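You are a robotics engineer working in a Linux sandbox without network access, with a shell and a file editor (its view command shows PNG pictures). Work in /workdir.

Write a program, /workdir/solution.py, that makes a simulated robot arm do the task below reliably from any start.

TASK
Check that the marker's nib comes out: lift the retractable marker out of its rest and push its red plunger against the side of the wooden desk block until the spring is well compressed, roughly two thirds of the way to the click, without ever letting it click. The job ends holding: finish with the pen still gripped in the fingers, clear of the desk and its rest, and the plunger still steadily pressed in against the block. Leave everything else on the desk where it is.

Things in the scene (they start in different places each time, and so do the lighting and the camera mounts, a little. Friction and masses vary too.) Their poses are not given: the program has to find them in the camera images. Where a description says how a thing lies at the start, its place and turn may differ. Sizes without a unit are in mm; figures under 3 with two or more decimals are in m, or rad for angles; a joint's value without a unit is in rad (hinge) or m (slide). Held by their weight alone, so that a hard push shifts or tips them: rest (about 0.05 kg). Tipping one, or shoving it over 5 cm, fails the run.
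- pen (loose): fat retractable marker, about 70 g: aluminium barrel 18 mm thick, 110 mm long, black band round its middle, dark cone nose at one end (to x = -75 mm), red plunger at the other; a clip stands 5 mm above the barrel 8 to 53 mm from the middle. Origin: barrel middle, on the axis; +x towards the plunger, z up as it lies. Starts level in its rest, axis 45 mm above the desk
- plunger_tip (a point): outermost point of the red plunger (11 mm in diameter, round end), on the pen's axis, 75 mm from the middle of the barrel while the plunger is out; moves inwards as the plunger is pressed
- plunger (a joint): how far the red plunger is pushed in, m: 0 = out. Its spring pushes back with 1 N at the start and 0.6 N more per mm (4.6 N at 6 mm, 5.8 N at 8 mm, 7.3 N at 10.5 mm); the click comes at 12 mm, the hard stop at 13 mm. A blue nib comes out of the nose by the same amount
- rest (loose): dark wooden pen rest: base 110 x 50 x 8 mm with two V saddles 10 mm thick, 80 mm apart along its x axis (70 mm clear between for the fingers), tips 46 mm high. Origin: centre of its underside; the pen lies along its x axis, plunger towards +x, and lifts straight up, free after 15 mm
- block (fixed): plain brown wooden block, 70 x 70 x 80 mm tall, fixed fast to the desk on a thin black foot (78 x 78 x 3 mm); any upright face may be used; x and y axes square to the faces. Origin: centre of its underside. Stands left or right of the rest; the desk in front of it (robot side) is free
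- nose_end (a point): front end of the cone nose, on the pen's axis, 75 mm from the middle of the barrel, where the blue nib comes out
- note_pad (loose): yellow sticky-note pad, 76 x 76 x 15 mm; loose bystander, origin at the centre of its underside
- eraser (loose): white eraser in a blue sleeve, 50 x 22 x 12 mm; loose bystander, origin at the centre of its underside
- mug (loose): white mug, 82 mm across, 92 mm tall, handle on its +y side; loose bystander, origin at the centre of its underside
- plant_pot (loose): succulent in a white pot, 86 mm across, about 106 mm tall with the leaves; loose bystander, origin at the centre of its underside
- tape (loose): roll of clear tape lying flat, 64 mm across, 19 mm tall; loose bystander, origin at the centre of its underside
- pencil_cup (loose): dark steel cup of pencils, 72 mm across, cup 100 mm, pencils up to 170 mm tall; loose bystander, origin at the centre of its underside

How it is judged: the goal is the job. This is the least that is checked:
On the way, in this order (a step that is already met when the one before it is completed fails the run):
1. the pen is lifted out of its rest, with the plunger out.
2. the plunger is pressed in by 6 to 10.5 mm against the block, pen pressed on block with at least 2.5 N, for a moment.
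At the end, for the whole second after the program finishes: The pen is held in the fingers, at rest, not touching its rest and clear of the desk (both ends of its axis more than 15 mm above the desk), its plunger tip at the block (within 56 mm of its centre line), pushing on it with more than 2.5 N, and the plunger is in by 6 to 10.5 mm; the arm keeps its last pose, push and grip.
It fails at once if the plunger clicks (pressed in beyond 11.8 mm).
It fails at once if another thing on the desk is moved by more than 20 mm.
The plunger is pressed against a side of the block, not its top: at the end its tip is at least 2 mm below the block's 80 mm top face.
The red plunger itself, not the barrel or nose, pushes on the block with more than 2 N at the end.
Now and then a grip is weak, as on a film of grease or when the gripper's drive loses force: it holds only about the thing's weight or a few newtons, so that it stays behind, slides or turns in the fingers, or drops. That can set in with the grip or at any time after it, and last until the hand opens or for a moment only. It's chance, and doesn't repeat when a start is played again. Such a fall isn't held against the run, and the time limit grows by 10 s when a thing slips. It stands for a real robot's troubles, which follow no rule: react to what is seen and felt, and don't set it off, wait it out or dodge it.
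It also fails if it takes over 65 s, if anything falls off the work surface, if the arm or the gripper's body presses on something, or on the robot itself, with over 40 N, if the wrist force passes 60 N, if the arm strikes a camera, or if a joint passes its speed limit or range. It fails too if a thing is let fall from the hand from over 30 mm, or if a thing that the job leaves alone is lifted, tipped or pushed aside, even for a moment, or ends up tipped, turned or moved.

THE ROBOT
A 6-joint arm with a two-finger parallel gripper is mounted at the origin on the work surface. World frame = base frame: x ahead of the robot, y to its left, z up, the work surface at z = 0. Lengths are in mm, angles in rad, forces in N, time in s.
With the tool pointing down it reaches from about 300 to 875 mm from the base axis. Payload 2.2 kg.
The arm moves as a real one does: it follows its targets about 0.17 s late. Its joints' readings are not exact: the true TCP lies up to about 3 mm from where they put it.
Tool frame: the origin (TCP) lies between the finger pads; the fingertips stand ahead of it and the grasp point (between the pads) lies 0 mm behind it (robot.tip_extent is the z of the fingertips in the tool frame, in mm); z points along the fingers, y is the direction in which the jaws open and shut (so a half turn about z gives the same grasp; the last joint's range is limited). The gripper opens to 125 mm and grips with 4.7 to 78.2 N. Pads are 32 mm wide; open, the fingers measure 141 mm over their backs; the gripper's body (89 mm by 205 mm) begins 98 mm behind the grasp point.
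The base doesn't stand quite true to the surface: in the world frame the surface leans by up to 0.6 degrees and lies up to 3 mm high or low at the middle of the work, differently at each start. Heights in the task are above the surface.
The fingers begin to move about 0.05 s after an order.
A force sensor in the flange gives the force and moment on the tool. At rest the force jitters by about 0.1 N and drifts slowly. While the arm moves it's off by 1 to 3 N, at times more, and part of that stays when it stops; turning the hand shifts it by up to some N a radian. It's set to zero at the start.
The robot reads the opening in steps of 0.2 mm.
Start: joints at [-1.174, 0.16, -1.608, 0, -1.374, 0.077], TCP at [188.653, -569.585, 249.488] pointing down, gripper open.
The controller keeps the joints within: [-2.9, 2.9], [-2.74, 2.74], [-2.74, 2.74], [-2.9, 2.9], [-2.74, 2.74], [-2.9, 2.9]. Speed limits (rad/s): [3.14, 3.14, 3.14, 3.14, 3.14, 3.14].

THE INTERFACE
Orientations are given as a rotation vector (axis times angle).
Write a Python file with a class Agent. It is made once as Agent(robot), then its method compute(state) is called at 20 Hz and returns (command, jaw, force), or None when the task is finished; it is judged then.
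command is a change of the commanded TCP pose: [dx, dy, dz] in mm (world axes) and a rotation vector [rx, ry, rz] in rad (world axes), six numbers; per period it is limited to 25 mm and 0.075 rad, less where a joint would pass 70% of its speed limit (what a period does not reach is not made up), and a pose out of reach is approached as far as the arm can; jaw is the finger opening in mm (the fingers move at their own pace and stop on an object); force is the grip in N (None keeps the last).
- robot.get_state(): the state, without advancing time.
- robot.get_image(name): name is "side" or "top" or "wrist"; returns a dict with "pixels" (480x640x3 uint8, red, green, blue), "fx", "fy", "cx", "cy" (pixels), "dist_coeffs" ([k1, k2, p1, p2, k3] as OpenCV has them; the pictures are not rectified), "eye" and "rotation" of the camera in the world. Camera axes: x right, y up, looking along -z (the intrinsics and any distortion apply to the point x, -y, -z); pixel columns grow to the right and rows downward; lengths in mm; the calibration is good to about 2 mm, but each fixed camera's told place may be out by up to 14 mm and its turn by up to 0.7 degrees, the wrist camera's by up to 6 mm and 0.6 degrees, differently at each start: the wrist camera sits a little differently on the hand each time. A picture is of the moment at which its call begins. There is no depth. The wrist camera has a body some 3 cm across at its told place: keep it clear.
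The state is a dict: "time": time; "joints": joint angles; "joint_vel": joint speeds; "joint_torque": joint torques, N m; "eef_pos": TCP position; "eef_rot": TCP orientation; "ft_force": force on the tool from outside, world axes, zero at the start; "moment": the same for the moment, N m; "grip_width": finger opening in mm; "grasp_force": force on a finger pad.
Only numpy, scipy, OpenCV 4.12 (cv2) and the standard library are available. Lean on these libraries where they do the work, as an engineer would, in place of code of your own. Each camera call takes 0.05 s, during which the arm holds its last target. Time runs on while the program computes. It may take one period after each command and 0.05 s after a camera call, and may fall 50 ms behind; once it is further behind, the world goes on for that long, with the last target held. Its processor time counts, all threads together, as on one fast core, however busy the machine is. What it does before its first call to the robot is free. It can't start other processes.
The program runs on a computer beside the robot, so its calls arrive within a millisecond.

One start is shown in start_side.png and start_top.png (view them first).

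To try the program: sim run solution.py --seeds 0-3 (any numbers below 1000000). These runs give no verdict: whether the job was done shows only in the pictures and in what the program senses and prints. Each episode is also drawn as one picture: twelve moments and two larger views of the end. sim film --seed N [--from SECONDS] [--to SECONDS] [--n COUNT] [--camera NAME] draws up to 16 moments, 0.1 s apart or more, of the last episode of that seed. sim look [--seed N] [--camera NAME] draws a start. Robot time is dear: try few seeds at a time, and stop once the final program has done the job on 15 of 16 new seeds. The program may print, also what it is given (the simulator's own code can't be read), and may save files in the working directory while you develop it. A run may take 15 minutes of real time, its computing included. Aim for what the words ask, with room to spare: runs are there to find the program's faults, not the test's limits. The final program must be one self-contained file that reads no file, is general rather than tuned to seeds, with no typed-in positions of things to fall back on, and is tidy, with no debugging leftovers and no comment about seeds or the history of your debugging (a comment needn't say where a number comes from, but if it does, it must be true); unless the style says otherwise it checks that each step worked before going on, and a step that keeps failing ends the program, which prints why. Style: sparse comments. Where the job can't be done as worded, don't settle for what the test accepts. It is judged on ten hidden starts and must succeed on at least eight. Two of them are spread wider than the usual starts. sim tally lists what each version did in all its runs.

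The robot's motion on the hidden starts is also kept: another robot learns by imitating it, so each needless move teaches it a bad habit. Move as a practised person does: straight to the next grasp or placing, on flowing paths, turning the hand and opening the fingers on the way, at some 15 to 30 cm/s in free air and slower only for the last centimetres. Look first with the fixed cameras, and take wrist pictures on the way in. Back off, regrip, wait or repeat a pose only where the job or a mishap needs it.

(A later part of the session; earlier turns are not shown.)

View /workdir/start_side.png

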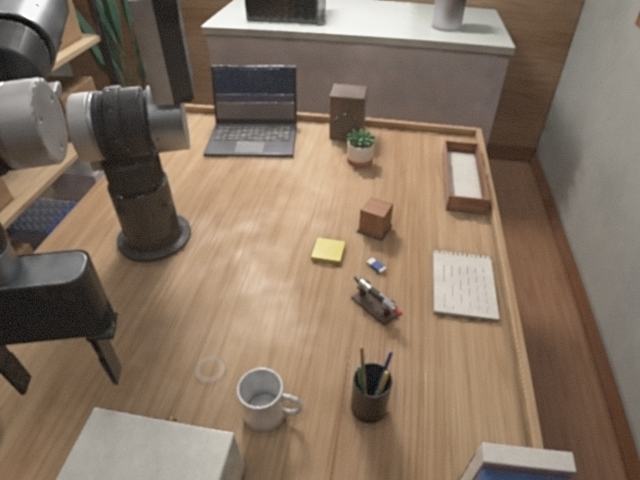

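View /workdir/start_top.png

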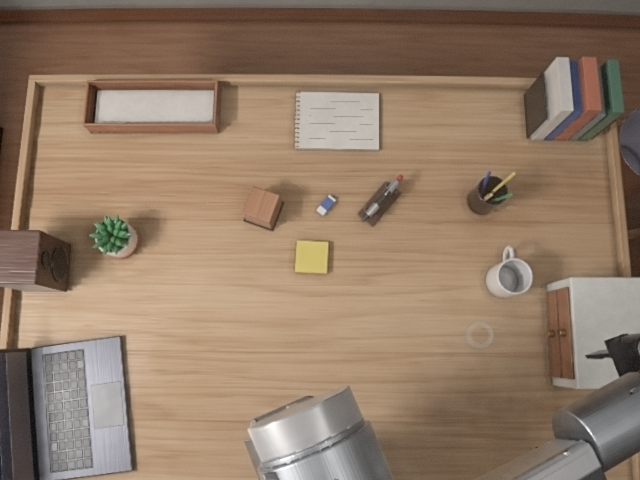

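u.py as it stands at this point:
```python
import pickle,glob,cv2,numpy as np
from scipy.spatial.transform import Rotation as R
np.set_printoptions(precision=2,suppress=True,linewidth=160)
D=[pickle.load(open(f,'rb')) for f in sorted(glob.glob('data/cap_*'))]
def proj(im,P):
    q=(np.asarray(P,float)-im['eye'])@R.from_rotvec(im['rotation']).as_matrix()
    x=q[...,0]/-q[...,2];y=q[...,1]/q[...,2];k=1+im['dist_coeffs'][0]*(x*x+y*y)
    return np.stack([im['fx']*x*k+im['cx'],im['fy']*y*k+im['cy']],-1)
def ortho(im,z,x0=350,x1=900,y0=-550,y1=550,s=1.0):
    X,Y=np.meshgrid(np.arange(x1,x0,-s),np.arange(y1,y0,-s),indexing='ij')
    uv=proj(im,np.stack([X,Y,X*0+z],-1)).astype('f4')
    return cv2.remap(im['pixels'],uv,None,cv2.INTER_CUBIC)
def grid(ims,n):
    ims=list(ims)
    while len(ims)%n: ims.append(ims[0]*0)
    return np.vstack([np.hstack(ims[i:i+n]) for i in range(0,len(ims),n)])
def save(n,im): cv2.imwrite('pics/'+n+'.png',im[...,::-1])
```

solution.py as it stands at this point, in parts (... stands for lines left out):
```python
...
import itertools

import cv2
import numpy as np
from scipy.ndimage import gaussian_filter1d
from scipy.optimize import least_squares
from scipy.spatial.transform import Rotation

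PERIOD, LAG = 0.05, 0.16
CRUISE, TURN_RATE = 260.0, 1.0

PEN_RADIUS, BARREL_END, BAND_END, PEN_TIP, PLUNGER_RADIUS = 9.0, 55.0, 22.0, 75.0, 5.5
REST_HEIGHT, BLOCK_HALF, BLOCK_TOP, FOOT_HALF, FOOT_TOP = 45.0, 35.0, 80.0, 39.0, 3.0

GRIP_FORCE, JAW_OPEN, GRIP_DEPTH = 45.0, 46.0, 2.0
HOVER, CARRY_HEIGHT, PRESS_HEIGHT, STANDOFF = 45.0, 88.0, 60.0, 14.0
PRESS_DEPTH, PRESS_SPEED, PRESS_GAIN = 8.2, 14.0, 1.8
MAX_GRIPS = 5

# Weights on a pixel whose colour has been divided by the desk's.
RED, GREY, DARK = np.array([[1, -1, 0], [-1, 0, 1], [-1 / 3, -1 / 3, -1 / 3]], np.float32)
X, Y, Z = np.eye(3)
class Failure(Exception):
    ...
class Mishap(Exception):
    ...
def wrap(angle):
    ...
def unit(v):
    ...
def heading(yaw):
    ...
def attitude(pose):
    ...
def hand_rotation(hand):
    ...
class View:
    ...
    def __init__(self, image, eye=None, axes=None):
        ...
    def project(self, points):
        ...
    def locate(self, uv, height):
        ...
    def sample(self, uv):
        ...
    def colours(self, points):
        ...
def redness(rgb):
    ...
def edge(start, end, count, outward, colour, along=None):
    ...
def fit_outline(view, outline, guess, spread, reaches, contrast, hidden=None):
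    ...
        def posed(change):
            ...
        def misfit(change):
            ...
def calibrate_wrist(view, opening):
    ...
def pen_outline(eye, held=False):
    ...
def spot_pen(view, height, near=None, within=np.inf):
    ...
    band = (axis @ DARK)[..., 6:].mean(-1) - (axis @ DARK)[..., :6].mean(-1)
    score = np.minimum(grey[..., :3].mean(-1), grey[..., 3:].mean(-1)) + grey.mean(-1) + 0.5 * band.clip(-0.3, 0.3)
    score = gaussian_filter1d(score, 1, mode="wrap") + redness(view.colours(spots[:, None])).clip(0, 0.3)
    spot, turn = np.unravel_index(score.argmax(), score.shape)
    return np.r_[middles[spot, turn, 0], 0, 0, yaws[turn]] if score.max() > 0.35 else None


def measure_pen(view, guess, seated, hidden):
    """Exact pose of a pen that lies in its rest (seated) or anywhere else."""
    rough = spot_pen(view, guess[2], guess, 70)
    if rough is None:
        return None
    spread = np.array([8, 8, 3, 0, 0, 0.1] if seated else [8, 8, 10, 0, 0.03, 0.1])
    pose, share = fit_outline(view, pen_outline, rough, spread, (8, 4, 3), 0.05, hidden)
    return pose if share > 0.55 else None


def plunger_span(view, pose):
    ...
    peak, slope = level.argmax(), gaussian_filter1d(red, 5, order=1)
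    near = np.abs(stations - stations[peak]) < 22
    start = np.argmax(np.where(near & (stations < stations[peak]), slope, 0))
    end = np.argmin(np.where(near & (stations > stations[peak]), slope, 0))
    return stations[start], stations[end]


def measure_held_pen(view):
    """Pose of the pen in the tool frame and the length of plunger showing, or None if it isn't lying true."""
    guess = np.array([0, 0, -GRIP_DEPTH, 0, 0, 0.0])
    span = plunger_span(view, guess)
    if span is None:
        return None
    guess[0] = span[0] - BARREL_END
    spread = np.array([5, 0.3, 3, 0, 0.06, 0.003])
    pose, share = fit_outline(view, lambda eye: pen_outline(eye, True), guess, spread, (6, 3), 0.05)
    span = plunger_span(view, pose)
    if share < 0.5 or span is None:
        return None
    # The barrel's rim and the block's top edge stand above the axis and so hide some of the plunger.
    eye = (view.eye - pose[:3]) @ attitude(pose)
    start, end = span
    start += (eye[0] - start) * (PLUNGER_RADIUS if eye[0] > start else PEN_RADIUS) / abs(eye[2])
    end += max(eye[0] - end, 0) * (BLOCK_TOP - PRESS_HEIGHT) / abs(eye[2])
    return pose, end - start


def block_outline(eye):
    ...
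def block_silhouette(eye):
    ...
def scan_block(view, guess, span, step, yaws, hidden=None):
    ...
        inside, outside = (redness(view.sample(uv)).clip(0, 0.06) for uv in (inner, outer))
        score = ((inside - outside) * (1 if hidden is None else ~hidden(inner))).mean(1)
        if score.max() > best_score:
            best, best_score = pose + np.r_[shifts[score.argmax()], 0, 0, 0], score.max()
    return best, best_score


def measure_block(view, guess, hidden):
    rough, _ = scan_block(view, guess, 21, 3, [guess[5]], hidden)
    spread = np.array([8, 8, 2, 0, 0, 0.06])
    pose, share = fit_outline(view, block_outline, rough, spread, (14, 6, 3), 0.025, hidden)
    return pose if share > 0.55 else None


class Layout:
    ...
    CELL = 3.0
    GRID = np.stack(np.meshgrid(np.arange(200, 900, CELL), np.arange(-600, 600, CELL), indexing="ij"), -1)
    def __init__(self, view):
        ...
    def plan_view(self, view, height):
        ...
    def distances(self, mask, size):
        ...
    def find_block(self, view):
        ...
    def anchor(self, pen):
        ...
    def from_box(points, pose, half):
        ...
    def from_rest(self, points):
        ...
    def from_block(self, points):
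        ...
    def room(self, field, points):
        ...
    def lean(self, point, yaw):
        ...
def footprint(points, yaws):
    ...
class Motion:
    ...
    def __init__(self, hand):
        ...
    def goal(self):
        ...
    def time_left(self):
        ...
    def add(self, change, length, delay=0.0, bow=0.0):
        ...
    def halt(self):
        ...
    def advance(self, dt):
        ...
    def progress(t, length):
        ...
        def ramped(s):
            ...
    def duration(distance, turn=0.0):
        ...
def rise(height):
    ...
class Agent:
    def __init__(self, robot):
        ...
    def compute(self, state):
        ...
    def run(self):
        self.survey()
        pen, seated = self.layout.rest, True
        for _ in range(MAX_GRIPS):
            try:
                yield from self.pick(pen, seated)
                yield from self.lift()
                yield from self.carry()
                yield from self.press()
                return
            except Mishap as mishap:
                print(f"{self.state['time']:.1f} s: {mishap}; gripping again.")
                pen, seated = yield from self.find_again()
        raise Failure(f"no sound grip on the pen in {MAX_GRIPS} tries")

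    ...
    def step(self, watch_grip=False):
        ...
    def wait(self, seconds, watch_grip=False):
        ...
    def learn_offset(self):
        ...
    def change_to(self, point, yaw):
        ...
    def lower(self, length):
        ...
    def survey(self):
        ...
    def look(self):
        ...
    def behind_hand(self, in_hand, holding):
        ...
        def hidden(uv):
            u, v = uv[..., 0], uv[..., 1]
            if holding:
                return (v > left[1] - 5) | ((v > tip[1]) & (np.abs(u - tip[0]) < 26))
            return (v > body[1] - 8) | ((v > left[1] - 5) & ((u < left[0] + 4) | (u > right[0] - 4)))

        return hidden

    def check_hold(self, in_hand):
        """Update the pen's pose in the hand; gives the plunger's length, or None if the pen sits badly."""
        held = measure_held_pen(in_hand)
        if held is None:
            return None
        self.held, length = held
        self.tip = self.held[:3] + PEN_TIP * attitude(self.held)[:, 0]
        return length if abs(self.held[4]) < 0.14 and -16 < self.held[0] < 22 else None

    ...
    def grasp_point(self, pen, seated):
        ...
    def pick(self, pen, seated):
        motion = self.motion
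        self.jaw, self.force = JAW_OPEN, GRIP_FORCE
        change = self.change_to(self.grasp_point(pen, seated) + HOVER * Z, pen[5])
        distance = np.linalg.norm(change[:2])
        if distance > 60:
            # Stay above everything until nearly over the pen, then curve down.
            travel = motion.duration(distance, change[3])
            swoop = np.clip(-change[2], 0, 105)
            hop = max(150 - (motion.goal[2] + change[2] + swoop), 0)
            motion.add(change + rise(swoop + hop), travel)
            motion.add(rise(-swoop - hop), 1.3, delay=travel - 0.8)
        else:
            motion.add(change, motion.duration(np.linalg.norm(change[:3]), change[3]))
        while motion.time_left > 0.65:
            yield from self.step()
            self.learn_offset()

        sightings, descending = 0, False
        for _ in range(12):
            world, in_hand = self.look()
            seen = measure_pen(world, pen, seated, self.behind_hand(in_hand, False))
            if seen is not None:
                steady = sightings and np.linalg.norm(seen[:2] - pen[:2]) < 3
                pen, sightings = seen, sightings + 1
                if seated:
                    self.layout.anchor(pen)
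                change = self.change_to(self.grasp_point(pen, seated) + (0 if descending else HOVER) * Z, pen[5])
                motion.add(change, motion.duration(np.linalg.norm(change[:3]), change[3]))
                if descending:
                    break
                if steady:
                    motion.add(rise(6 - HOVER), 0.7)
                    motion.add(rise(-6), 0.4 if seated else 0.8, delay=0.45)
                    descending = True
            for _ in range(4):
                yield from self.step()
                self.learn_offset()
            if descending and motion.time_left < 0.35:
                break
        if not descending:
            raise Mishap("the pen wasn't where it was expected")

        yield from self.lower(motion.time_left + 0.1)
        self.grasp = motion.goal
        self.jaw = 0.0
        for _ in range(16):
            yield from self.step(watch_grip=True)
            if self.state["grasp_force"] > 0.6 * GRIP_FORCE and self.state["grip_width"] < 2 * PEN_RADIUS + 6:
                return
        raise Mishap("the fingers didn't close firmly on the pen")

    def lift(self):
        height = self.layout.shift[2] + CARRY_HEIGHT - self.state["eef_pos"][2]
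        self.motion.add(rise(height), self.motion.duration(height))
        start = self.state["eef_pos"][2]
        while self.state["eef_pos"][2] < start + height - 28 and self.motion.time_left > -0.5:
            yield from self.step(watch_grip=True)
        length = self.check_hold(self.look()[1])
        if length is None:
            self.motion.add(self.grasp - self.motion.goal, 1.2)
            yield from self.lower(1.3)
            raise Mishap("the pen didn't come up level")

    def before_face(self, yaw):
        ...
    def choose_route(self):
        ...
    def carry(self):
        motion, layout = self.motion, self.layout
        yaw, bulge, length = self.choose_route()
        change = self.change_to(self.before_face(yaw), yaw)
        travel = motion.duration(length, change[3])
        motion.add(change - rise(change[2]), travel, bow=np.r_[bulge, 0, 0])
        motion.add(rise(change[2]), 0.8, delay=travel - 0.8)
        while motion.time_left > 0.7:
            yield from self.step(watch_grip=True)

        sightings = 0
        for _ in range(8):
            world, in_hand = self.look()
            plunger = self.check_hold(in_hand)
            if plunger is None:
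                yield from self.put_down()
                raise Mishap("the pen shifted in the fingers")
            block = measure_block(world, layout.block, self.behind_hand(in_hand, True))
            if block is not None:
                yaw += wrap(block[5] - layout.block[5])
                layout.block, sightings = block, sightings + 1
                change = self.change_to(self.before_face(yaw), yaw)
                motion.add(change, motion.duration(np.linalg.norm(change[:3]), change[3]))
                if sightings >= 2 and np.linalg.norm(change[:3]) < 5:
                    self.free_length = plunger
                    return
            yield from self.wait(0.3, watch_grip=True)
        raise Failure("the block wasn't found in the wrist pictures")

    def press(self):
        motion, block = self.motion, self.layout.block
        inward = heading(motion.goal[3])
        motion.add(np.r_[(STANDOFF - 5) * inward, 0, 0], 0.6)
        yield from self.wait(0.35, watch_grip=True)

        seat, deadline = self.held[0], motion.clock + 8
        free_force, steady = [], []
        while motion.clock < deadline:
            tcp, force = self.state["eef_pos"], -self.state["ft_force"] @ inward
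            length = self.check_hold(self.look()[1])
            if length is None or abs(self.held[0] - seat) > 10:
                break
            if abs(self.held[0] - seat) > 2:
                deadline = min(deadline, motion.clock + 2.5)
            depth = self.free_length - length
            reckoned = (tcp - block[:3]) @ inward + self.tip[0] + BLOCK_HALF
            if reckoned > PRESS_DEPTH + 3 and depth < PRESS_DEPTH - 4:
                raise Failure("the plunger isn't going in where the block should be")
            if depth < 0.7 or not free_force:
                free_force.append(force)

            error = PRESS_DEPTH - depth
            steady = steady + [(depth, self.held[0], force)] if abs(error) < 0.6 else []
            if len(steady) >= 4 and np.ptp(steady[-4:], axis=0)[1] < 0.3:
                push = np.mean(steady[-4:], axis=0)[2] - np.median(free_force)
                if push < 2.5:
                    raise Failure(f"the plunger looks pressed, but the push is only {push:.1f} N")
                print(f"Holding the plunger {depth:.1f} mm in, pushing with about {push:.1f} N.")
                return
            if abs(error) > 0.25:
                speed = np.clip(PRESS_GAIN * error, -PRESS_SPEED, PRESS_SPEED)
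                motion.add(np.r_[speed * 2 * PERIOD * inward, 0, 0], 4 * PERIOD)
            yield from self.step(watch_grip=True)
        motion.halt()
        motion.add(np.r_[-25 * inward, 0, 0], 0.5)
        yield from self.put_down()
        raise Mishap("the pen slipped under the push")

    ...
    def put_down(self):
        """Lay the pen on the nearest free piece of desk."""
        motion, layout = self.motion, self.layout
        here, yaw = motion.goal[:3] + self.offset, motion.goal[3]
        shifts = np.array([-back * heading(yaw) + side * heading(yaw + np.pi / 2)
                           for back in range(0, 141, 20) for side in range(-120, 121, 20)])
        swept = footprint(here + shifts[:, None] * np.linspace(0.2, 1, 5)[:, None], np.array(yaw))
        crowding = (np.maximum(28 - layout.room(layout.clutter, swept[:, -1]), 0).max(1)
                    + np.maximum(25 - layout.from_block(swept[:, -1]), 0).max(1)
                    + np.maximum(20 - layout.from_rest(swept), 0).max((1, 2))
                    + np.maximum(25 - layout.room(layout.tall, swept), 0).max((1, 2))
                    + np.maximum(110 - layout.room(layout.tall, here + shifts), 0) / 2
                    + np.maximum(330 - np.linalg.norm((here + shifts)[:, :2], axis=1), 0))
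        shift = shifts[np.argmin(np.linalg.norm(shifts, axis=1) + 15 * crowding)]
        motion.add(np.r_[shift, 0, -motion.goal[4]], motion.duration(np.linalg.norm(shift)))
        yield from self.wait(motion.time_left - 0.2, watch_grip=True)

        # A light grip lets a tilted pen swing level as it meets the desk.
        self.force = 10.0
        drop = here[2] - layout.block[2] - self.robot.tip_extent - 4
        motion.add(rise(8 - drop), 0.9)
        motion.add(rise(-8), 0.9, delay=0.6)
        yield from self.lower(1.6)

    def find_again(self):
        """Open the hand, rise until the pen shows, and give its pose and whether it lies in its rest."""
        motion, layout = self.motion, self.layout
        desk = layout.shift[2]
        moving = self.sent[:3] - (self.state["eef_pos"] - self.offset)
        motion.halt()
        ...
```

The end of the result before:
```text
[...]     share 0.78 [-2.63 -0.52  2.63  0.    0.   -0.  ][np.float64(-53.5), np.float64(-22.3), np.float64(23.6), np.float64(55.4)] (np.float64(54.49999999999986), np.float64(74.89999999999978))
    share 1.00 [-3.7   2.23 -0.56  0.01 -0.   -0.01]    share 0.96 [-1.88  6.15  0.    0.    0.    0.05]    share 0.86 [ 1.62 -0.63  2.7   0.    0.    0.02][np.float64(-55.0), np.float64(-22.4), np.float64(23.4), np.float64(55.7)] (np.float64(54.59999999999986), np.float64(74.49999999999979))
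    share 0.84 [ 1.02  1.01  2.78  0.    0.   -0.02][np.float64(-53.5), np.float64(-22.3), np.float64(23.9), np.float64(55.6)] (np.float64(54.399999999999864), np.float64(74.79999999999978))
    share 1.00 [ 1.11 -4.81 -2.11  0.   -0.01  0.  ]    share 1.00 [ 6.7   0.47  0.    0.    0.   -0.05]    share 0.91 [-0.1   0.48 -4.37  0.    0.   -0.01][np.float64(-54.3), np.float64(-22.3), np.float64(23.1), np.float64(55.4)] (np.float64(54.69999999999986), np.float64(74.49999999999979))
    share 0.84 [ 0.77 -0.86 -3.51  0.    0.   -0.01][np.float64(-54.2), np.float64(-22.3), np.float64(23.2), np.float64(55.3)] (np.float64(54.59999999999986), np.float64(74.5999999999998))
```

```bash
cd /workdir; sed -i 's/= 9.0, 55.0, 22.0, 75.0, 5.5/= 9.0, 55.0, 23.0, 75.0, 5.5/; s/spread = np.array(\[8, 8, 2, 0, 0, 0.06\])/spread = np.array([8, 8, 0, 0, 0, 0.06])/' solution.py
cat > tail.py <<'E'


import pickle, time as _t
np.set_printoptions(precision=2, suppress=True, linewidth=170)
Base = Agent
FAULT = "@FAULT@"
def _spy(name):
    f = globals()[name]
    def g(*a):
        r = f(*a); LOG.append((name, CUR[0], r)); return r
    globals()[name] = g
LOG, CUR = [], [0]
for _n in ("measure_pen", "measure_block", "measure_held_pen"): _spy(_n)
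class Agent(Base):
    def __init__(s, robot):
        super().__init__(robot); s.ims = []; s.tr = []; s.phase = ""; s.t0 = 0; s.count = {}
        for n in ("pick", "lift", "carry", "press", "put_down", "find_again"): s.wrapm(n)
    def wrapm(s, n):
        f = getattr(s, n)
        def g(*a):
            s.phase, s.t0 = n, s.state["time"]; s.count[n] = s.count.get(n, 0) + 1
            LOG.append((n, s.t0, s.state["eef_pos"])); return (yield from f(*a))
        setattr(s, n, g)
    def look(s):
        w, h = super().look(); s.ims.append((s.state, s.phase, w.image, w.eye, w.axes)); return w, h
    def compute(s, st):
        CUR[0] = st["time"]
        try: c = super().compute(st)
        except Exception:
            import traceback; print(traceback.format_exc()); c = None
        s.tr.append((st, s.phase, c, getattr(s, "sent", None), getattr(s, "offset", np.zeros(3)).copy()))
        if c is None:
            name = 'data/run_%d.pkl' % _t.time_ns(); print(name)
            pickle.dump(dict(ims=s.ims, tr=s.tr, log=LOG, mount=s.mount), open(name, 'wb'))
            return None
        cmd, jaw, force = c; dt = st["time"] - s.t0; first = s.count.get(s.phase) == 1
        if FAULT == "drop" and s.phase == "carry" and first and 1.0 < dt < 1.3: jaw = 26
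        if FAULT == "behind" and s.phase == "lift" and first and dt < .55: jaw = 22
        if FAULT == "pressdrop" and s.phase == "press" and first and 1.2 < dt < 1.5: jaw = 26
        if FAULT == "weak" and s.phase == "press" and first: force = 4.7; jaw = 17.9
        return cmd, jaw, force
E
cat > mk.sh <<'E'
cat solution.py > dev.py; sed "s/@FAULT@/$1/" tail.py >> dev.py
E
cat > show.py <<'E'
import sys
from u import *
f=sys.argv[1] if len(sys.argv)>1 else sorted(glob.glob('data/run_*'))[-1]
d=pickle.load(open(f,'rb'));T={s['time']:(s,o,se) for s,_,_,se,o in d['tr']}
for n,t,r in d['log']:
  s,o,se=T[t];x=R.from_rotvec(s['eef_rot']).as_matrix()[:,0]
  if isinstance(r,tuple): r='%s L=%.2f'%(r[0]*[1,1,1,1,57,57],r[1])
  print('%5.2f %-16s'%(t,n),r,'| tcp',s['eef_pos'],'F %.2f'%-(s['ft_force']@x),'w %.1f g %.0f'%(s['grip_width'],s['grasp_force']),o if n in('lift','measure_pen') else '')
ims=d['ims'];k=np.unique(np.linspace(0,len(ims)-1,18).astype(int))
save('a',grid([cv2.putText(ims[i][2]['pixels'][20:390,220:520].copy(),'%.2f %s'%(ims[i][0]['time'],ims[i][1]),(5,15),0,.5,(0,255,0)) for i in k],6))
E
sh mk.sh none; sim run dev.py --seeds 0; python3 show.py
```

View /workdir/pics/a.png

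```text
seed 0: ran (9.51 s, 0.11 s of it while the program computed)
  peaks (forces smoothed over 0.04 s; joint_speed as a share of its limit): {'wrist_N': 5.59, 'joint_speed': 0.18}
  printed:
    Holding the plunger 8.2 mm in, pushing with about 5.2 N.
    data/run_1799224610559172043.pkl
seed 0 drawn, picture: /workdir/pics/film_28_0.png
1 run
 0.00 pick             [ 187.58 -564.56  243.83] | tcp [ 187.58 -564.56  243.83] F -0.00 w 125.0 g 0 
 3.21 measure_pen      [545.44 -59.17  44.01   0.     0.     0.55] | tcp [554.67 -70.44 165.4 ] F 11.03 w 46.1 g 0 [ -4.66 -10.46   7.2 ]
 3.46 measure_pen      [547.69 -61.78  45.92   0.     0.     0.61] | tcp [561.36 -63.55 128.18] F 9.44 w 46.1 g 0 [-3.51 -9.79  8.72]
 3.71 measure_pen      [547.89 -61.76  45.64   0.     0.     0.61] | tcp [553.21 -55.84  94.91] F 10.37 w 46.1 g 0 [-2.07 -9.21  9.61]
 3.96 measure_pen      [548.01 -61.84  45.82   0.     0.     0.61] | tcp [553.69 -56.05  86.03] F 10.58 w 46.1 g 0 [-0.99 -7.79  9.07]
 4.86 lift             [550.61 -59.17  40.88] | tcp [550.61 -59.17  40.88] F 11.10 w 17.3 g 45 [-0.99 -7.79  9.07]
 5.36 measure_held_pen [-3.63  0.22 -1.65  0.    1.32  0.07] L=21.25 | tcp [549.03 -58.99  61.95] F 10.66 w 17.3 g 45 
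 5.36 carry            [549.03 -58.99  61.95] | tcp [549.03 -58.99  61.95] F 10.66 w 17.3 g 45 
 6.21 measure_held_pen [-3.93  0.06  1.19  0.    2.07  0.31] L=21.54 | tcp [530.25  31.42  88.71] F 13.14 w 17.3 g 45 
 6.21 measure_block    [566.93 250.77   0.82   0.     0.     1.  ] | tcp [530.25  31.42  88.71] F 13.14 w 17.3 g 45 
 6.51 measure_held_pen [-3.86  0.04  1.36  0.    2.28  0.34] L=21.31 | tcp [515.11 105.33  82.38] F 13.47 w 17.3 g 45 
 6.51 measure_block    [567.94 250.01   0.82   0.     0.     1.  ] | tcp [515.11 105.33  82.38] F 13.47 w 17.3 g 45 
 6.51 press            [515.11 105.33  82.38] | tcp [515.11 105.33  82.38] F 13.47 w 17.3 g 45 
 6.86 measure_held_pen [-4.22  0.17 -0.24  0.   -0.24  0.27] L=22.12 | tcp [504.76 150.27  58.08] F 11.79 w 17.3 g 45 
 6.96 measure_held_pen [-4.09  0.25 -1.64  0.   -0.97  0.18] L=20.85 | tcp [504.79 153.74  54.85] F 12.77 w 17.3 g 45 
 7.06 measure_held_pen [-4.12  0.26 -1.39  0.   -0.72  0.22] L=20.74 | tcp [507.92 156.48  55.4 ] F 12.31 w 17.3 g 45 
 7.16 measure_held_pen [-4.01  0.29 -1.46  0.   -0.29  0.19] L=21.55 | tcp [510.21 159.    55.85] F 11.35 w 17.3 g 45 
 7.26 measure_held_pen [-4.08  0.36 -1.49  0.   -0.62  0.2 ] L=19.77 | tcp [511.13 160.44  55.74] F 13.45 w 17.3 g 45 
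 7.36 measure_held_pen [-4.12  0.35 -1.24  0.   -0.51  0.21] L=18.46 | tcp [511.8  161.66  55.55] F 14.48 w 17.3 g 45 
 7.46 measure_held_pen [-4.04  0.38 -1.93  0.   -0.83  0.17] L=17.03 | tcp [512.47 162.77  55.55] F 15.21 w 17.3 g 45 
 7.56 measure_held_pen [-3.97  0.39 -1.65  0.   -0.2   0.18] L=16.03 | tcp [512.99 163.76  55.55] F 15.55 w 17.3 g 45 
 7.66 measure_held_pen [-4.04  0.44 -2.57  0.   -1.26  0.16] L=14.59 | tcp [513.49 164.6   55.55] F 16.11 w 17.3 g 45 
 7.76 measure_held_pen [-4.01  0.42 -2.18  0.   -0.86  0.17] L=13.89 | tcp [513.92 165.28  55.56] F 16.37 w 17.3 g 45 
 7.86 measure_held_pen [-4.03  0.37 -1.12  0.    0.09  0.22] L=13.59 | tcp [514.26 165.8   55.58] F 17.01 w 17.3 g 45 
 7.96 measure_held_pen [-3.85  0.3  -1.11  0.    0.72  0.22] L=13.30 | tcp [514.46 166.11  55.58] F 17.33 w 17.3 g 45 
 8.06 measure_held_pen [-3.94  0.36 -1.12  0.    0.36  0.23] L=13.12 | tcp [514.54 166.25  55.57] F 17.19 w 17.3 g 45 
 8.16 measure_held_pen [-3.86  0.28 -0.83  0.    0.91  0.24] L=13.07 | tcp [514.55 166.29  55.58] F 17.39 w 17.3 g 45
```

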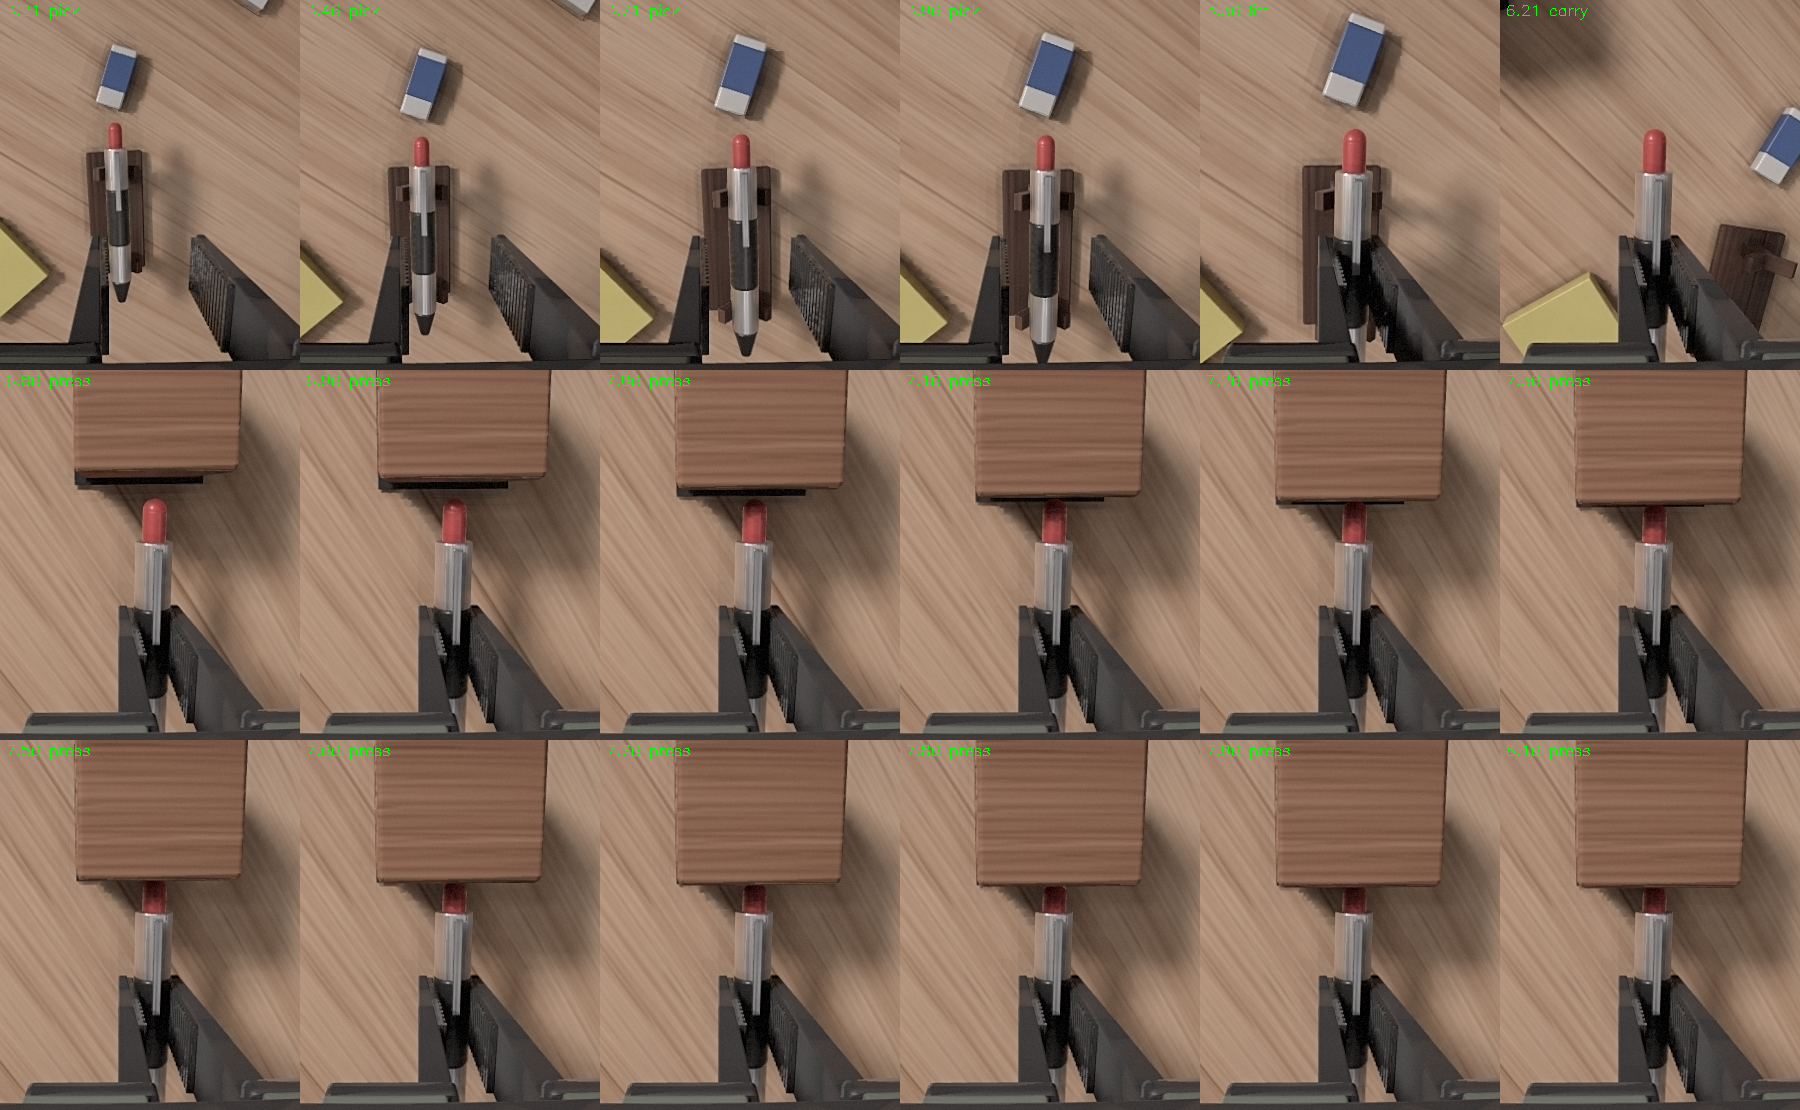

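```bash
cd /workdir; python3 - <<'E'
s=open('solution.py').read()
def rep(a,b):
    global s
    assert s.count(a)==1,a
    s=s.replace(a,b)
rep("PERIOD, LAG = 0.05, 0.16","PERIOD, LAG = 0.05, 0.21")
rep("45.0, 46.0, 2.0","45.0, 54.0, 2.0")
rep("def measure_held_pen(view):","def measure_held_pen(view, at_block):")
rep('''    end += max(eye[0] - end, 0) * (BLOCK_TOP - PRESS_HEIGHT) / abs(eye[2])
''','''    if at_block:
        end += max(eye[0] - end, 0) * (BLOCK_TOP - PRESS_HEIGHT) / abs(eye[2])
''')
rep("def check_hold(self, in_hand):","def check_hold(self, in_hand, at_block=False):")
rep("held = measure_held_pen(in_hand)","held = measure_held_pen(in_hand, at_block)")
rep("seen[:2] - pen[:2]) < 3","seen[:2] - pen[:2]) < 5")
rep('''        motion.add(np.r_[(STANDOFF - 5) * inward, 0, 0], 0.6)
        yield from self.wait(0.35, watch_grip=True)
''','''        motion.add(np.r_[(STANDOFF - 5) * inward, 0, 0], 0.6, delay=max(motion.time_left - 0.3, 0))
        yield from self.wait(motion.time_left - 0.2, watch_grip=True)
''')
rep('''            length = self.check_hold(self.look()[1])
            if length is None or''','''            length = self.check_hold(self.look()[1], at_block=True)
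            if length is None or''')
rep('''            if reckoned > PRESS_DEPTH + 3 and depth < PRESS_DEPTH - 4:
                raise Failure("the plunger isn't going in where the block should be")
            if depth < 0.7 or not free_force:
                free_force.append(force)

            error = PRESS_DEPTH - depth
''','''            if reckoned > 2 * PRESS_DEPTH:
                raise Failure("the plunger isn't going in where the block should be")
            if not free_force or max(depth, reckoned) < 0.5:
                free_force.append(force)
            # Against the click: if both force and travel say it's deeper than it looks, believe them.
            felt = (force - np.median(free_force) - SPRING_PRELOAD) / SPRING_RATE
            depth = max(depth, min(felt, reckoned) - 1.5)

            error = PRESS_DEPTH - depth
''')
rep("REST_HEIGHT, BLOCK_HALF, BLOCK_TOP, FOOT","SPRING_PRELOAD, SPRING_RATE = 1.0, 0.6\nREST_HEIGHT, BLOCK_HALF, BLOCK_TOP, FOOT")
rep('''        motion.add(rise(8 - drop), 0.9)
        motion.add(rise(-8), 0.9, delay=0.6)
        yield from self.lower(1.6)''','''        motion.add(rise(12 - drop), 0.8)
        motion.add(rise(-12), 1.2, delay=0.5)
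        yield from self.lower(1.8)''')
open('solution.py','w').write(s)
E
sh mk.sh none; sim run dev.py --seeds 1,3,5,10 | tee out.txt; for f in $(grep -o 'data/run.*' out.txt); do python3 show.py $f | awk '!/held/ || ++n%4==1'; echo; done
```

```text
seed 1: ran (31.81 s, 0.11 s of it while the program computed)
  peaks (forces smoothed over 0.04 s; joint_speed as a share of its limit): {'wrist_N': 15.33, 'joint_speed': 0.22}
  printed:
    6.5 s: the pen left the fingers; gripping again.
    9.0 s: the pen left the fingers; gripping again.
    15.9 s: the pen shifted in the fingers; gripping again.
    22.1 s: the pen didn't come up level; gripping again.
    29.5 s: the pen shifted in the fingers; gripping again.
    Stopped: no sound grip on the pen in 5 tries.
    data/run_1799224679407069844.pkl
seed 3: ran (11.05 s, 0.1 s of it while the program computed)
  peaks (forces smoothed over 0.04 s; joint_speed as a share of its limit): {'wrist_N': 6.22, 'joint_speed': 0.19}
  printed:
    Holding the plunger 8.2 mm in, pushing with about 6.1 N.
    data/run_1799224656755234810.pkl
seed 5: ran (12.7 s, 0.1 s of it while the program computed)
  peaks (forces smoothed over 0.04 s; joint_speed as a share of its limit): {'wrist_N': 6.17, 'joint_speed': 0.22}
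  printed:
    Holding the plunger 8.1 mm in, pushing with about 5.9 N.
    data/run_1799224657679583437.pkl
seed 10: ran (9.72 s, 0.12 s of it while the program computed)
  peaks (forces smoothed over 0.04 s; joint_speed as a share of its limit): {'wrist_N': 5.87, 'joint_speed': 0.25}
  printed:
    Holding the plunger 8.7 mm in, pushing with about 5.4 N.
    data/run_1799224655325372909.pkl
seed 1 drawn, picture: /workdir/pics/film_32_1.png
seed 3 drawn, picture: /workdir/pics/film_32_3.png
seed 5 drawn, picture: /workdir/pics/film_32_5.png
seed 10 drawn, picture: /workdir/pics/film_32_10.png
4 run
 0.00 pick             [ 189.42 -569.15  249.28] | tcp [ 189.42 -569.15  249.28] F -0.00 w 125.0 g 0 
 4.51 measure_pen      [530.99 318.61  43.15   0.     0.     0.21] | tcp [514.57 331.42 161.73] F -2.82 w 54.1 g 0 [-1.08 -0.02  1.02]
 4.76 measure_pen      [531.17 318.65  43.02   0.     0.     0.21] | tcp [521.78 341.44 126.44] F -4.04 w 54.1 g 0 [-1.11 -0.11  1.24]
 5.01 measure_pen      [530.94 318.94  42.84   0.     0.     0.21] | tcp [528.99 325.43  94.1 ] F -2.70 w 54.1 g 0 [-1.19  0.01  1.3 ]
 6.01 lift             [531.76 318.55  40.08] | tcp [531.76 318.55  40.08] F -2.18 w 17.3 g 45 [-1.19  0.01  1.3 ]
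 6.51 find_again       [530.77 317.56  61.42] | tcp [530.77 317.56  61.42] F -2.62 w 8.9 g 0 
 7.01 measure_pen      [530.24 317.05  43.02   0.     0.     0.21] | tcp [531.28 318.19  79.01] F -2.56 w 54.1 g 0 [-1.19  0.01  1.3 ]
 7.01 pick             [531.28 318.19  79.01] | tcp [531.28 318.19  79.01] F -2.56 w 54.1 g 0 
 7.01 measure_pen      [530.29 316.98  43.03   0.     0.     0.21] | tcp [531.28 318.19  79.01] F -2.56 w 54.1 g 0 [-1.19  0.01  1.3 ]
 7.31 measure_pen      [530.2  317.    42.84   0.     0.     0.21] | tcp [530.89 317.98  80.2 ] F -2.12 w 54.1 g 0 [-1.01  0.22  1.05]
 7.56 measure_pen      [530.25 316.96  42.91   0.     0.     0.21] | tcp [531.13 317.15  83.65] F -2.57 w 54.1 g 0 [-0.91  0.21  0.81]
 8.51 lift             [530.76 316.47  40.71] | tcp [530.76 316.47  40.71] F -2.48 w 17.3 g 45 [-0.91  0.21  0.81]
 9.01 find_again       [530.   315.82  62.24] | tcp [530.   315.82  62.24] F -1.96 w 8.0 g 0 
 9.51 measure_pen      [528.22 314.94  43.08   0.     0.     0.21] | tcp [530.18 316.08  79.28] F -2.23 w 54.1 g 0 [-0.91  0.21  0.81]
 9.51 pick             [530.18 316.08  79.28] | tcp [530.18 316.08  79.28] F -2.23 w 54.1 g 0 
 9.51 measure_pen      [528.18 314.85  43.     0.     0.     0.21] | tcp [530.18 316.08  79.28] F -2.23 w 54.1 g 0 [-0.91  0.21  0.81]
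 9.81 measure_pen      [528.2  314.87  43.05   0.     0.     0.21] | tcp [530.25 315.47  80.72] F -2.49 w 54.1 g 0 [-0.76  0.21  0.74]
10.06 measure_pen      [528.15 314.91  42.87   0.     0.     0.21] | tcp [529.11 314.69  84.26] F -2.91 w 54.1 g 0 [-0.66  0.15  0.64]
11.01 lift             [528.56 314.23  40.85] | tcp [528.56 314.23  40.85] F -2.63 w 17.3 g 45 [-0.66  0.15  0.64]
11.51 measure_held_pen [-0.67 -0.06 -3.19  0.   -3.38  0.07] L=20.40 | tcp [527.28 313.62  61.76] F -2.75 w 17.3 g 45 
11.51 carry            [527.28 313.62  61.76] | tcp [527.28 313.62  61.76] F -2.75 w 17.3 g 45 
13.51 put_down         [486.72 -71.87  86.83] | tcp [486.72 -71.87  86.83] F 0.39 w 17.3 g 45 
15.91 find_again       [ 420.53 -174.35   12.54] | tcp [ 420.53 -174.35   12.54] F 0.88 w 17.8 g 10 
16.86 measure_pen      None | tcp [ 421.57 -175.1    59.58] F 0.37 w 54.1 g 0 [-0.66  0.15  0.64]
16.86 measure_pen      None | tcp [ 421.57 -175.1    59.58] F 0.37 w 54.1 g 0 [-0.66  0.15  0.64]
17.16 measure_pen      None | tcp [ 419.97 -174.7    61.78] F 0.29 w 54.1 g 0 [-0.66  0.15  0.64]
17.16 measure_pen      None | tcp [ 419.97 -174.7    61.78] F 0.29 w 54.1 g 0 [-0.66  0.15  0.64]
18.01 measure_pen      None | tcp [ 421.44 -175.11  124.79] F 0.45 w 54.1 g 0 [-0.66  0.15  0.64]
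18.01 measure_pen      [ 417.36 -174.19    5.8     0.      0.     -1.1 ] | tcp [ 421.44 -175.11  124.79] F 0.45 w 54.1 g 0 [-0.66  0.15  0.64]
18.01 pick             [ 421.44 -175.11  124.79] | tcp [ 421.44 -175.11  124.79] F 0.45 w 54.1 g 0 
18.26 measure_pen      [ 417.42 -174.24    6.2     0.      0.01   -1.1 ] | tcp [ 420.2  -174.73  126.47] F -0.00 w 54.1 g 0 [-0.7   0.07  0.43]
18.51 measure_pen      [ 417.55 -174.28    6.43    0.      0.01   -1.1 ] | tcp [ 419.88 -173.78  107.78] F 0.29 w 54.1 g 0 [-0.52 -0.12  0.55]
18.76 measure_pen      None | tcp [ 415.62 -169.15   70.84] F -0.18 w 54.1 g 0 [-0.56 -0.19  0.57]
19.01 measure_pen      None | tcp [ 414.71 -167.37   39.26] F -0.30 w 54.1 g 0 [-0.57 -0.26  0.64]
19.26 measure_pen      None | tcp [ 413.46 -166.78   19.33] F -0.86 w 54.1 g 0 [-0.66 -0.29  0.71]
20.11 lift             [ 410.77 -167.41   11.27] | tcp [ 410.77 -167.41   11.27] F 0.23 w 17.3 g 45 [-0.59 -0.35  0.74]
22.11 find_again       [ 413.51 -166.5    11.84] | tcp [ 413.51 -166.5    11.84] F 0.45 w 17.3 g 45 
23.06 measure_pen      None | tcp [ 414.42 -166.85   59.2 ] F 0.68 w 54.1 g 0 [-0.59 -0.35  0.74]
23.06 measure_pen      None | tcp [ 414.42 -166.85   59.2 ] F 0.68 w 54.1 g 0 [-0.59 -0.35  0.74]
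23.36 measure_pen      None | tcp [ 412.85 -166.38   61.67] F 0.43 w 54.1 g 0 [-0.59 -0.35  0.74]
23.36 measure_pen      None | tcp [ 412.85 -166.38   61.67] F 0.43 w 54.1 g 0 [-0.59 -0.35  0.74]
24.21 measure_pen      None | tcp [ 414.37 -166.78  124.71] F 0.12 w 54.1 g 0 [-0.59 -0.35  0.74]
24.21 measure_pen      [ 415.55 -176.43    6.28    0.      0.     -1.05] | tcp [ 414.37 -166.78  124.71] F 0.12 w 54.1 g 0 [-0.59 -0.35  0.74]
24.21 pick             [ 414.37 -166.78  124.71] | tcp [ 414.37 -166.78  124.71] F 0.12 w 54.1 g 0 
24.46 measure_pen      [ 415.62 -176.45    6.43    0.      0.     -1.06] | tcp [ 413.13 -166.42  126.34] F 0.64 w 54.1 g 0 [-0.63 -0.34  0.54]
24.71 measure_pen      [ 415.81 -176.32    6.43    0.      0.     -1.06] | tcp [ 414.71 -167.52  107.44] F 0.79 w 54.1 g 0 [-0.43 -0.38  0.64]
24.96 measure_pen      None | tcp [ 412.59 -168.48   70.29] F -0.90 w 54.1 g 0 [-0.45 -0.37  0.67]
25.21 measure_pen      None | tcp [ 412.56 -169.01   39.08] F -0.64 w 54.1 g 0 [-0.45 -0.37  0.72]
25.46 measure_pen      None | tcp [ 411.31 -168.68   19.24] F -0.21 w 54.1 g 0 [-0.55 -0.36  0.77]
26.31 lift             [ 407.46 -170.16   11.25] | tcp [ 407.46 -170.16   11.25] F 0.13 w 17.3 g 45 [-0.5  -0.4   0.79]
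27.01 carry            [ 411.21 -168.87   62.96] | tcp [ 411.21 -168.87   62.96] F 0.57 w 17.3 g 45 
27.21 measure_held_pen None | tcp [ 411.34 -168.63   81.13] F -0.06 w 17.3 g 45 
27.21 put_down         [ 411.34 -168.63   81.13] | tcp [ 411.34 -168.63   81.13] F -0.06 w 17.3 g 45 
29.51 find_again       [ 424.78 -183.15   12.38] | tcp [ 424.78 -183.15   12.38] F 0.42 w 17.8 g 10 
30.46 measure_pen      None | tcp [ 425.68 -183.33   59.53] F -0.04 w 54.1 g 0 [-0.5  -0.4   0.79]
30.46 measure_pen      [ 429.6  -191.17    6.04    0.     -0.01   -1.14] | tcp [ 425.68 -183.33   59.53] F -0.04 w 54.1 g 0 [-0.5  -0.4   0.79]

 0.00 pick             [ 189.53 -568.97  249.28] | tcp [ 189.53 -568.97  249.28] F -0.00 w 125.0 g 0 
 3.85 measure_pen      [558.06 155.97  39.12   0.     0.    -0.75] | tcp [553.11 134.47 165.23] F 0.94 w 54.1 g 0 [-0.9   0.22  1.02]
 4.10 measure_pen      [556.06 153.1   41.04   0.     0.    -0.68] | tcp [562.04 146.45 128.78] F -0.54 w 54.1 g 0 [-0.87  0.09  1.3 ]
 4.35 measure_pen      [556.01 153.1   41.18   0.     0.    -0.68] | tcp [559.63 154.19  92.13] F 0.35 w 54.1 g 0 [-0.72 -0.15  1.6 ]
 5.35 lift             [556.26 152.71  38.15] | tcp [556.26 152.71  38.15] F 0.22 w 17.3 g 45 [-0.72 -0.15  1.6 ]
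 5.85 measure_held_pen [-0.83  0.33 -2.2   0.   -1.09  0.15] L=20.25 | tcp [554.81 152.28  59.17] F 0.95 w 17.3 g 45 
 5.85 carry            [554.81 152.28  59.17] | tcp [554.81 152.28  59.17] F 0.95 w 17.3 g 45 
 7.00 measure_block    None | tcp [576.91 -13.23  83.63] F -0.12 w 17.3 g 45 
 7.30 measure_block    [ 634.13 -249.67   -3.82    0.      0.      0.32] | tcp [585.86 -86.56  77.52] F -1.93 w 17.3 g 45 
 7.60 measure_block    [ 633.66 -249.64   -3.82    0.      0.      0.32] | tcp [ 592.42 -128.67   57.6 ] F -1.81 w 17.3 g 45 
 7.60 press            [ 592.42 -128.67   57.6 ] | tcp [ 592.42 -128.67   57.6 ] F -1.81 w 17.3 g 45 
 8.10 measure_held_pen [-0.56  0.4  -0.9   0.    1.2   0.13] L=20.58 | tcp [ 596.76 -135.21   52.67] F 0.08 w 17.3 g 45 
 8.50 measure_held_pen [-0.6   0.38 -0.77  0.    1.09  0.15] L=21.36 | tcp [ 598.63 -143.59   52.15] F 0.09 w 17.3 g 45 
 8.90 measure_held_pen [-0.33  0.18 -0.34  0.    2.78  0.16] L=17.94 | tcp [ 599.97 -148.11   52.06] F 3.08 w 17.3 g 45 
 9.30 measure_held_pen [-0.59  0.39 -0.73  0.    1.68  0.09] L=12.93 | tcp [ 601.33 -152.44   51.99] F 5.85 w 17.3 g 45 
 9.70 measure_held_pen [-0.61  0.35 -0.86  0.    1.43  0.11] L=11.97 | tcp [ 601.66 -153.55   51.97] F 6.50 w 17.3 g 45 

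 0.00 pick             [ 187.55 -564.42  243.83] | tcp [ 187.55 -564.42  243.83] F -0.00 w 125.0 g 0 
 4.45 measure_pen      [532.41 325.35  44.64   0.     0.    -0.66] | tcp [530.78 310.6  166.22] F 1.01 w 54.1 g 0 [ 0.04 -4.51  5.33]
 4.70 measure_pen      [532.49 325.25  45.24   0.     0.    -0.65] | tcp [538.15 322.04 131.08] F -0.40 w 54.1 g 0 [ 0.09 -4.7   5.67]
 4.95 measure_pen      [532.64 325.57  45.25   0.     0.    -0.66] | tcp [534.6  324.59  96.28] F 1.39 w 54.1 g 0 [ 0.29 -4.94  5.95]
 5.95 lift             [533.78 325.48  43.32] | tcp [533.78 325.48  43.32] F 0.25 w 17.3 g 45 [ 0.29 -4.94  5.95]
 6.45 measure_held_pen [-1.4   0.13 -0.16  0.   -0.36  0.07] L=20.17 | tcp [532.69 324.7   64.29] F -0.19 w 17.3 g 45 
 6.45 carry            [532.69 324.7   64.29] | tcp [532.69 324.7   64.29] F -0.19 w 17.3 g 45 
 8.25 measure_block    None | tcp [608.06   0.88  87.84] F 1.60 w 17.3 g 45 
 8.55 measure_block    [ 670.04 -235.74    0.25    0.      0.      0.19] | tcp [623.93 -70.75  81.83] F -0.93 w 17.3 g 45 
 8.85 measure_block    [ 665.51 -237.19    0.25    0.      0.      0.19] | tcp [ 637.06 -110.86   64.9 ] F -1.98 w 17.3 g 45 
 9.15 measure_held_pen [-1.29 -0.04  0.95  0.    0.67  0.21] L=19.69 | tcp [ 646.98 -115.27   63.73] F 0.48 w 17.3 g 45 
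 9.15 measure_block    [ 667.35 -236.95    0.25    0.      0.      0.19] | tcp [ 646.98 -115.27   63.73] F 0.48 w 17.3 g 45 
 9.15 press            [ 646.98 -115.27   63.73] | tcp [ 646.98 -115.27   63.73] F 0.48 w 17.3 g 45 
 9.95 measure_held_pen [-1.38 -0.01  0.77  0.    0.14  0.21] L=19.74 | tcp [ 646.94 -126.28   60.  ] F -0.05 w 17.3 g 45 
10.35 measure_held_pen [-1.43  0.04  1.24  0.    0.32  0.21] L=18.82 | tcp [ 648.18 -131.28   59.96] F 2.24 w 17.3 g 45 
10.75 measure_held_pen [-1.7   0.26  0.33  0.   -1.52  0.16] L=14.29 | tcp [ 649.   -136.02   59.91] F 4.57 w 17.3 g 45 
11.15 measure_held_pen [-1.64  0.12  1.45  0.   -0.28  0.19] L=11.64 | tcp [ 649.43 -138.56   59.89] F 6.03 w 17.3 g 45 

 0.00 pick             [ 187.47 -564.46  243.83] | tcp [ 187.47 -564.46  243.83] F -0.00 w 125.0 g 0 
 3.02 measure_pen      [ 569.47 -146.56   43.02    0.      0.      0.18] | tcp [ 566.65 -149.71  163.46] F -0.66 w 54.1 g 0 [ 1.05 -2.93  4.61]
 3.27 measure_pen      [ 569.56 -146.59   42.77    0.      0.      0.18] | tcp [ 573.67 -146.02  126.48] F -1.19 w 54.1 g 0 [ 1.15 -3.49  5.12]
 3.52 measure_pen      [ 569.72 -146.43   43.11    0.      0.      0.18] | tcp [ 571.14 -148.07   94.01] F -0.95 w 54.1 g 0 [ 1.22 -3.71  5.56]
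 4.47 lift             [ 570.01 -148.34   41.62] | tcp [ 570.01 -148.34   41.62] F -0.95 w 17.3 g 45 [ 1.22 -3.71  5.56]
 4.97 measure_held_pen [ 0.04 -0.04 -1.22  0.   -0.71  0.  ] L=20.14 | tcp [ 568.61 -147.95   62.58] F -0.70 w 17.3 g 45 
 4.97 carry            [ 568.61 -147.95   62.58] | tcp [ 568.61 -147.95   62.58] F -0.70 w 17.3 g 45 
 5.88 measure_block    [666.93  78.94  -1.89   0.     0.     1.05] | tcp [585.21 -96.39  86.05] F -0.47 w 17.3 g 45 
 6.17 measure_block    [667.08  78.77  -1.89   0.     0.     1.05] | tcp [595.82 -58.03  81.74] F 1.04 w 17.3 g 45 
 6.17 press            [595.82 -58.03  81.74] | tcp [595.82 -58.03  81.74] F 1.04 w 17.3 g 45 
 6.78 measure_held_pen [-0.27  0.17 -1.24  0.   -3.08  0.16] L=20.78 | tcp [608.46 -25.02  61.3 ] F 0.89 w 17.3 g 45 
 7.17 measure_held_pen [-0.3   0.19 -1.77  0.   -3.76  0.13] L=21.74 | tcp [612.49 -18.72  60.87] F 0.96 w 17.3 g 45 
 7.58 measure_held_pen [-0.29  0.21 -2.72  0.   -4.44  0.09] L=17.30 | tcp [614.53 -14.72  60.78] F 3.96 w 17.3 g 45 
 7.97 measure_held_pen [-0.39  0.25 -2.15  0.   -4.11  0.11] L=12.57 | tcp [616.57 -11.18  60.78] F 6.53 w 17.3 g 45 
 8.38 measure_held_pen [-0.26  0.21 -2.    0.   -3.38  0.12] L=11.40 | tcp [617.   -10.38  60.77] F 6.32 w 17.3 g 45
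```

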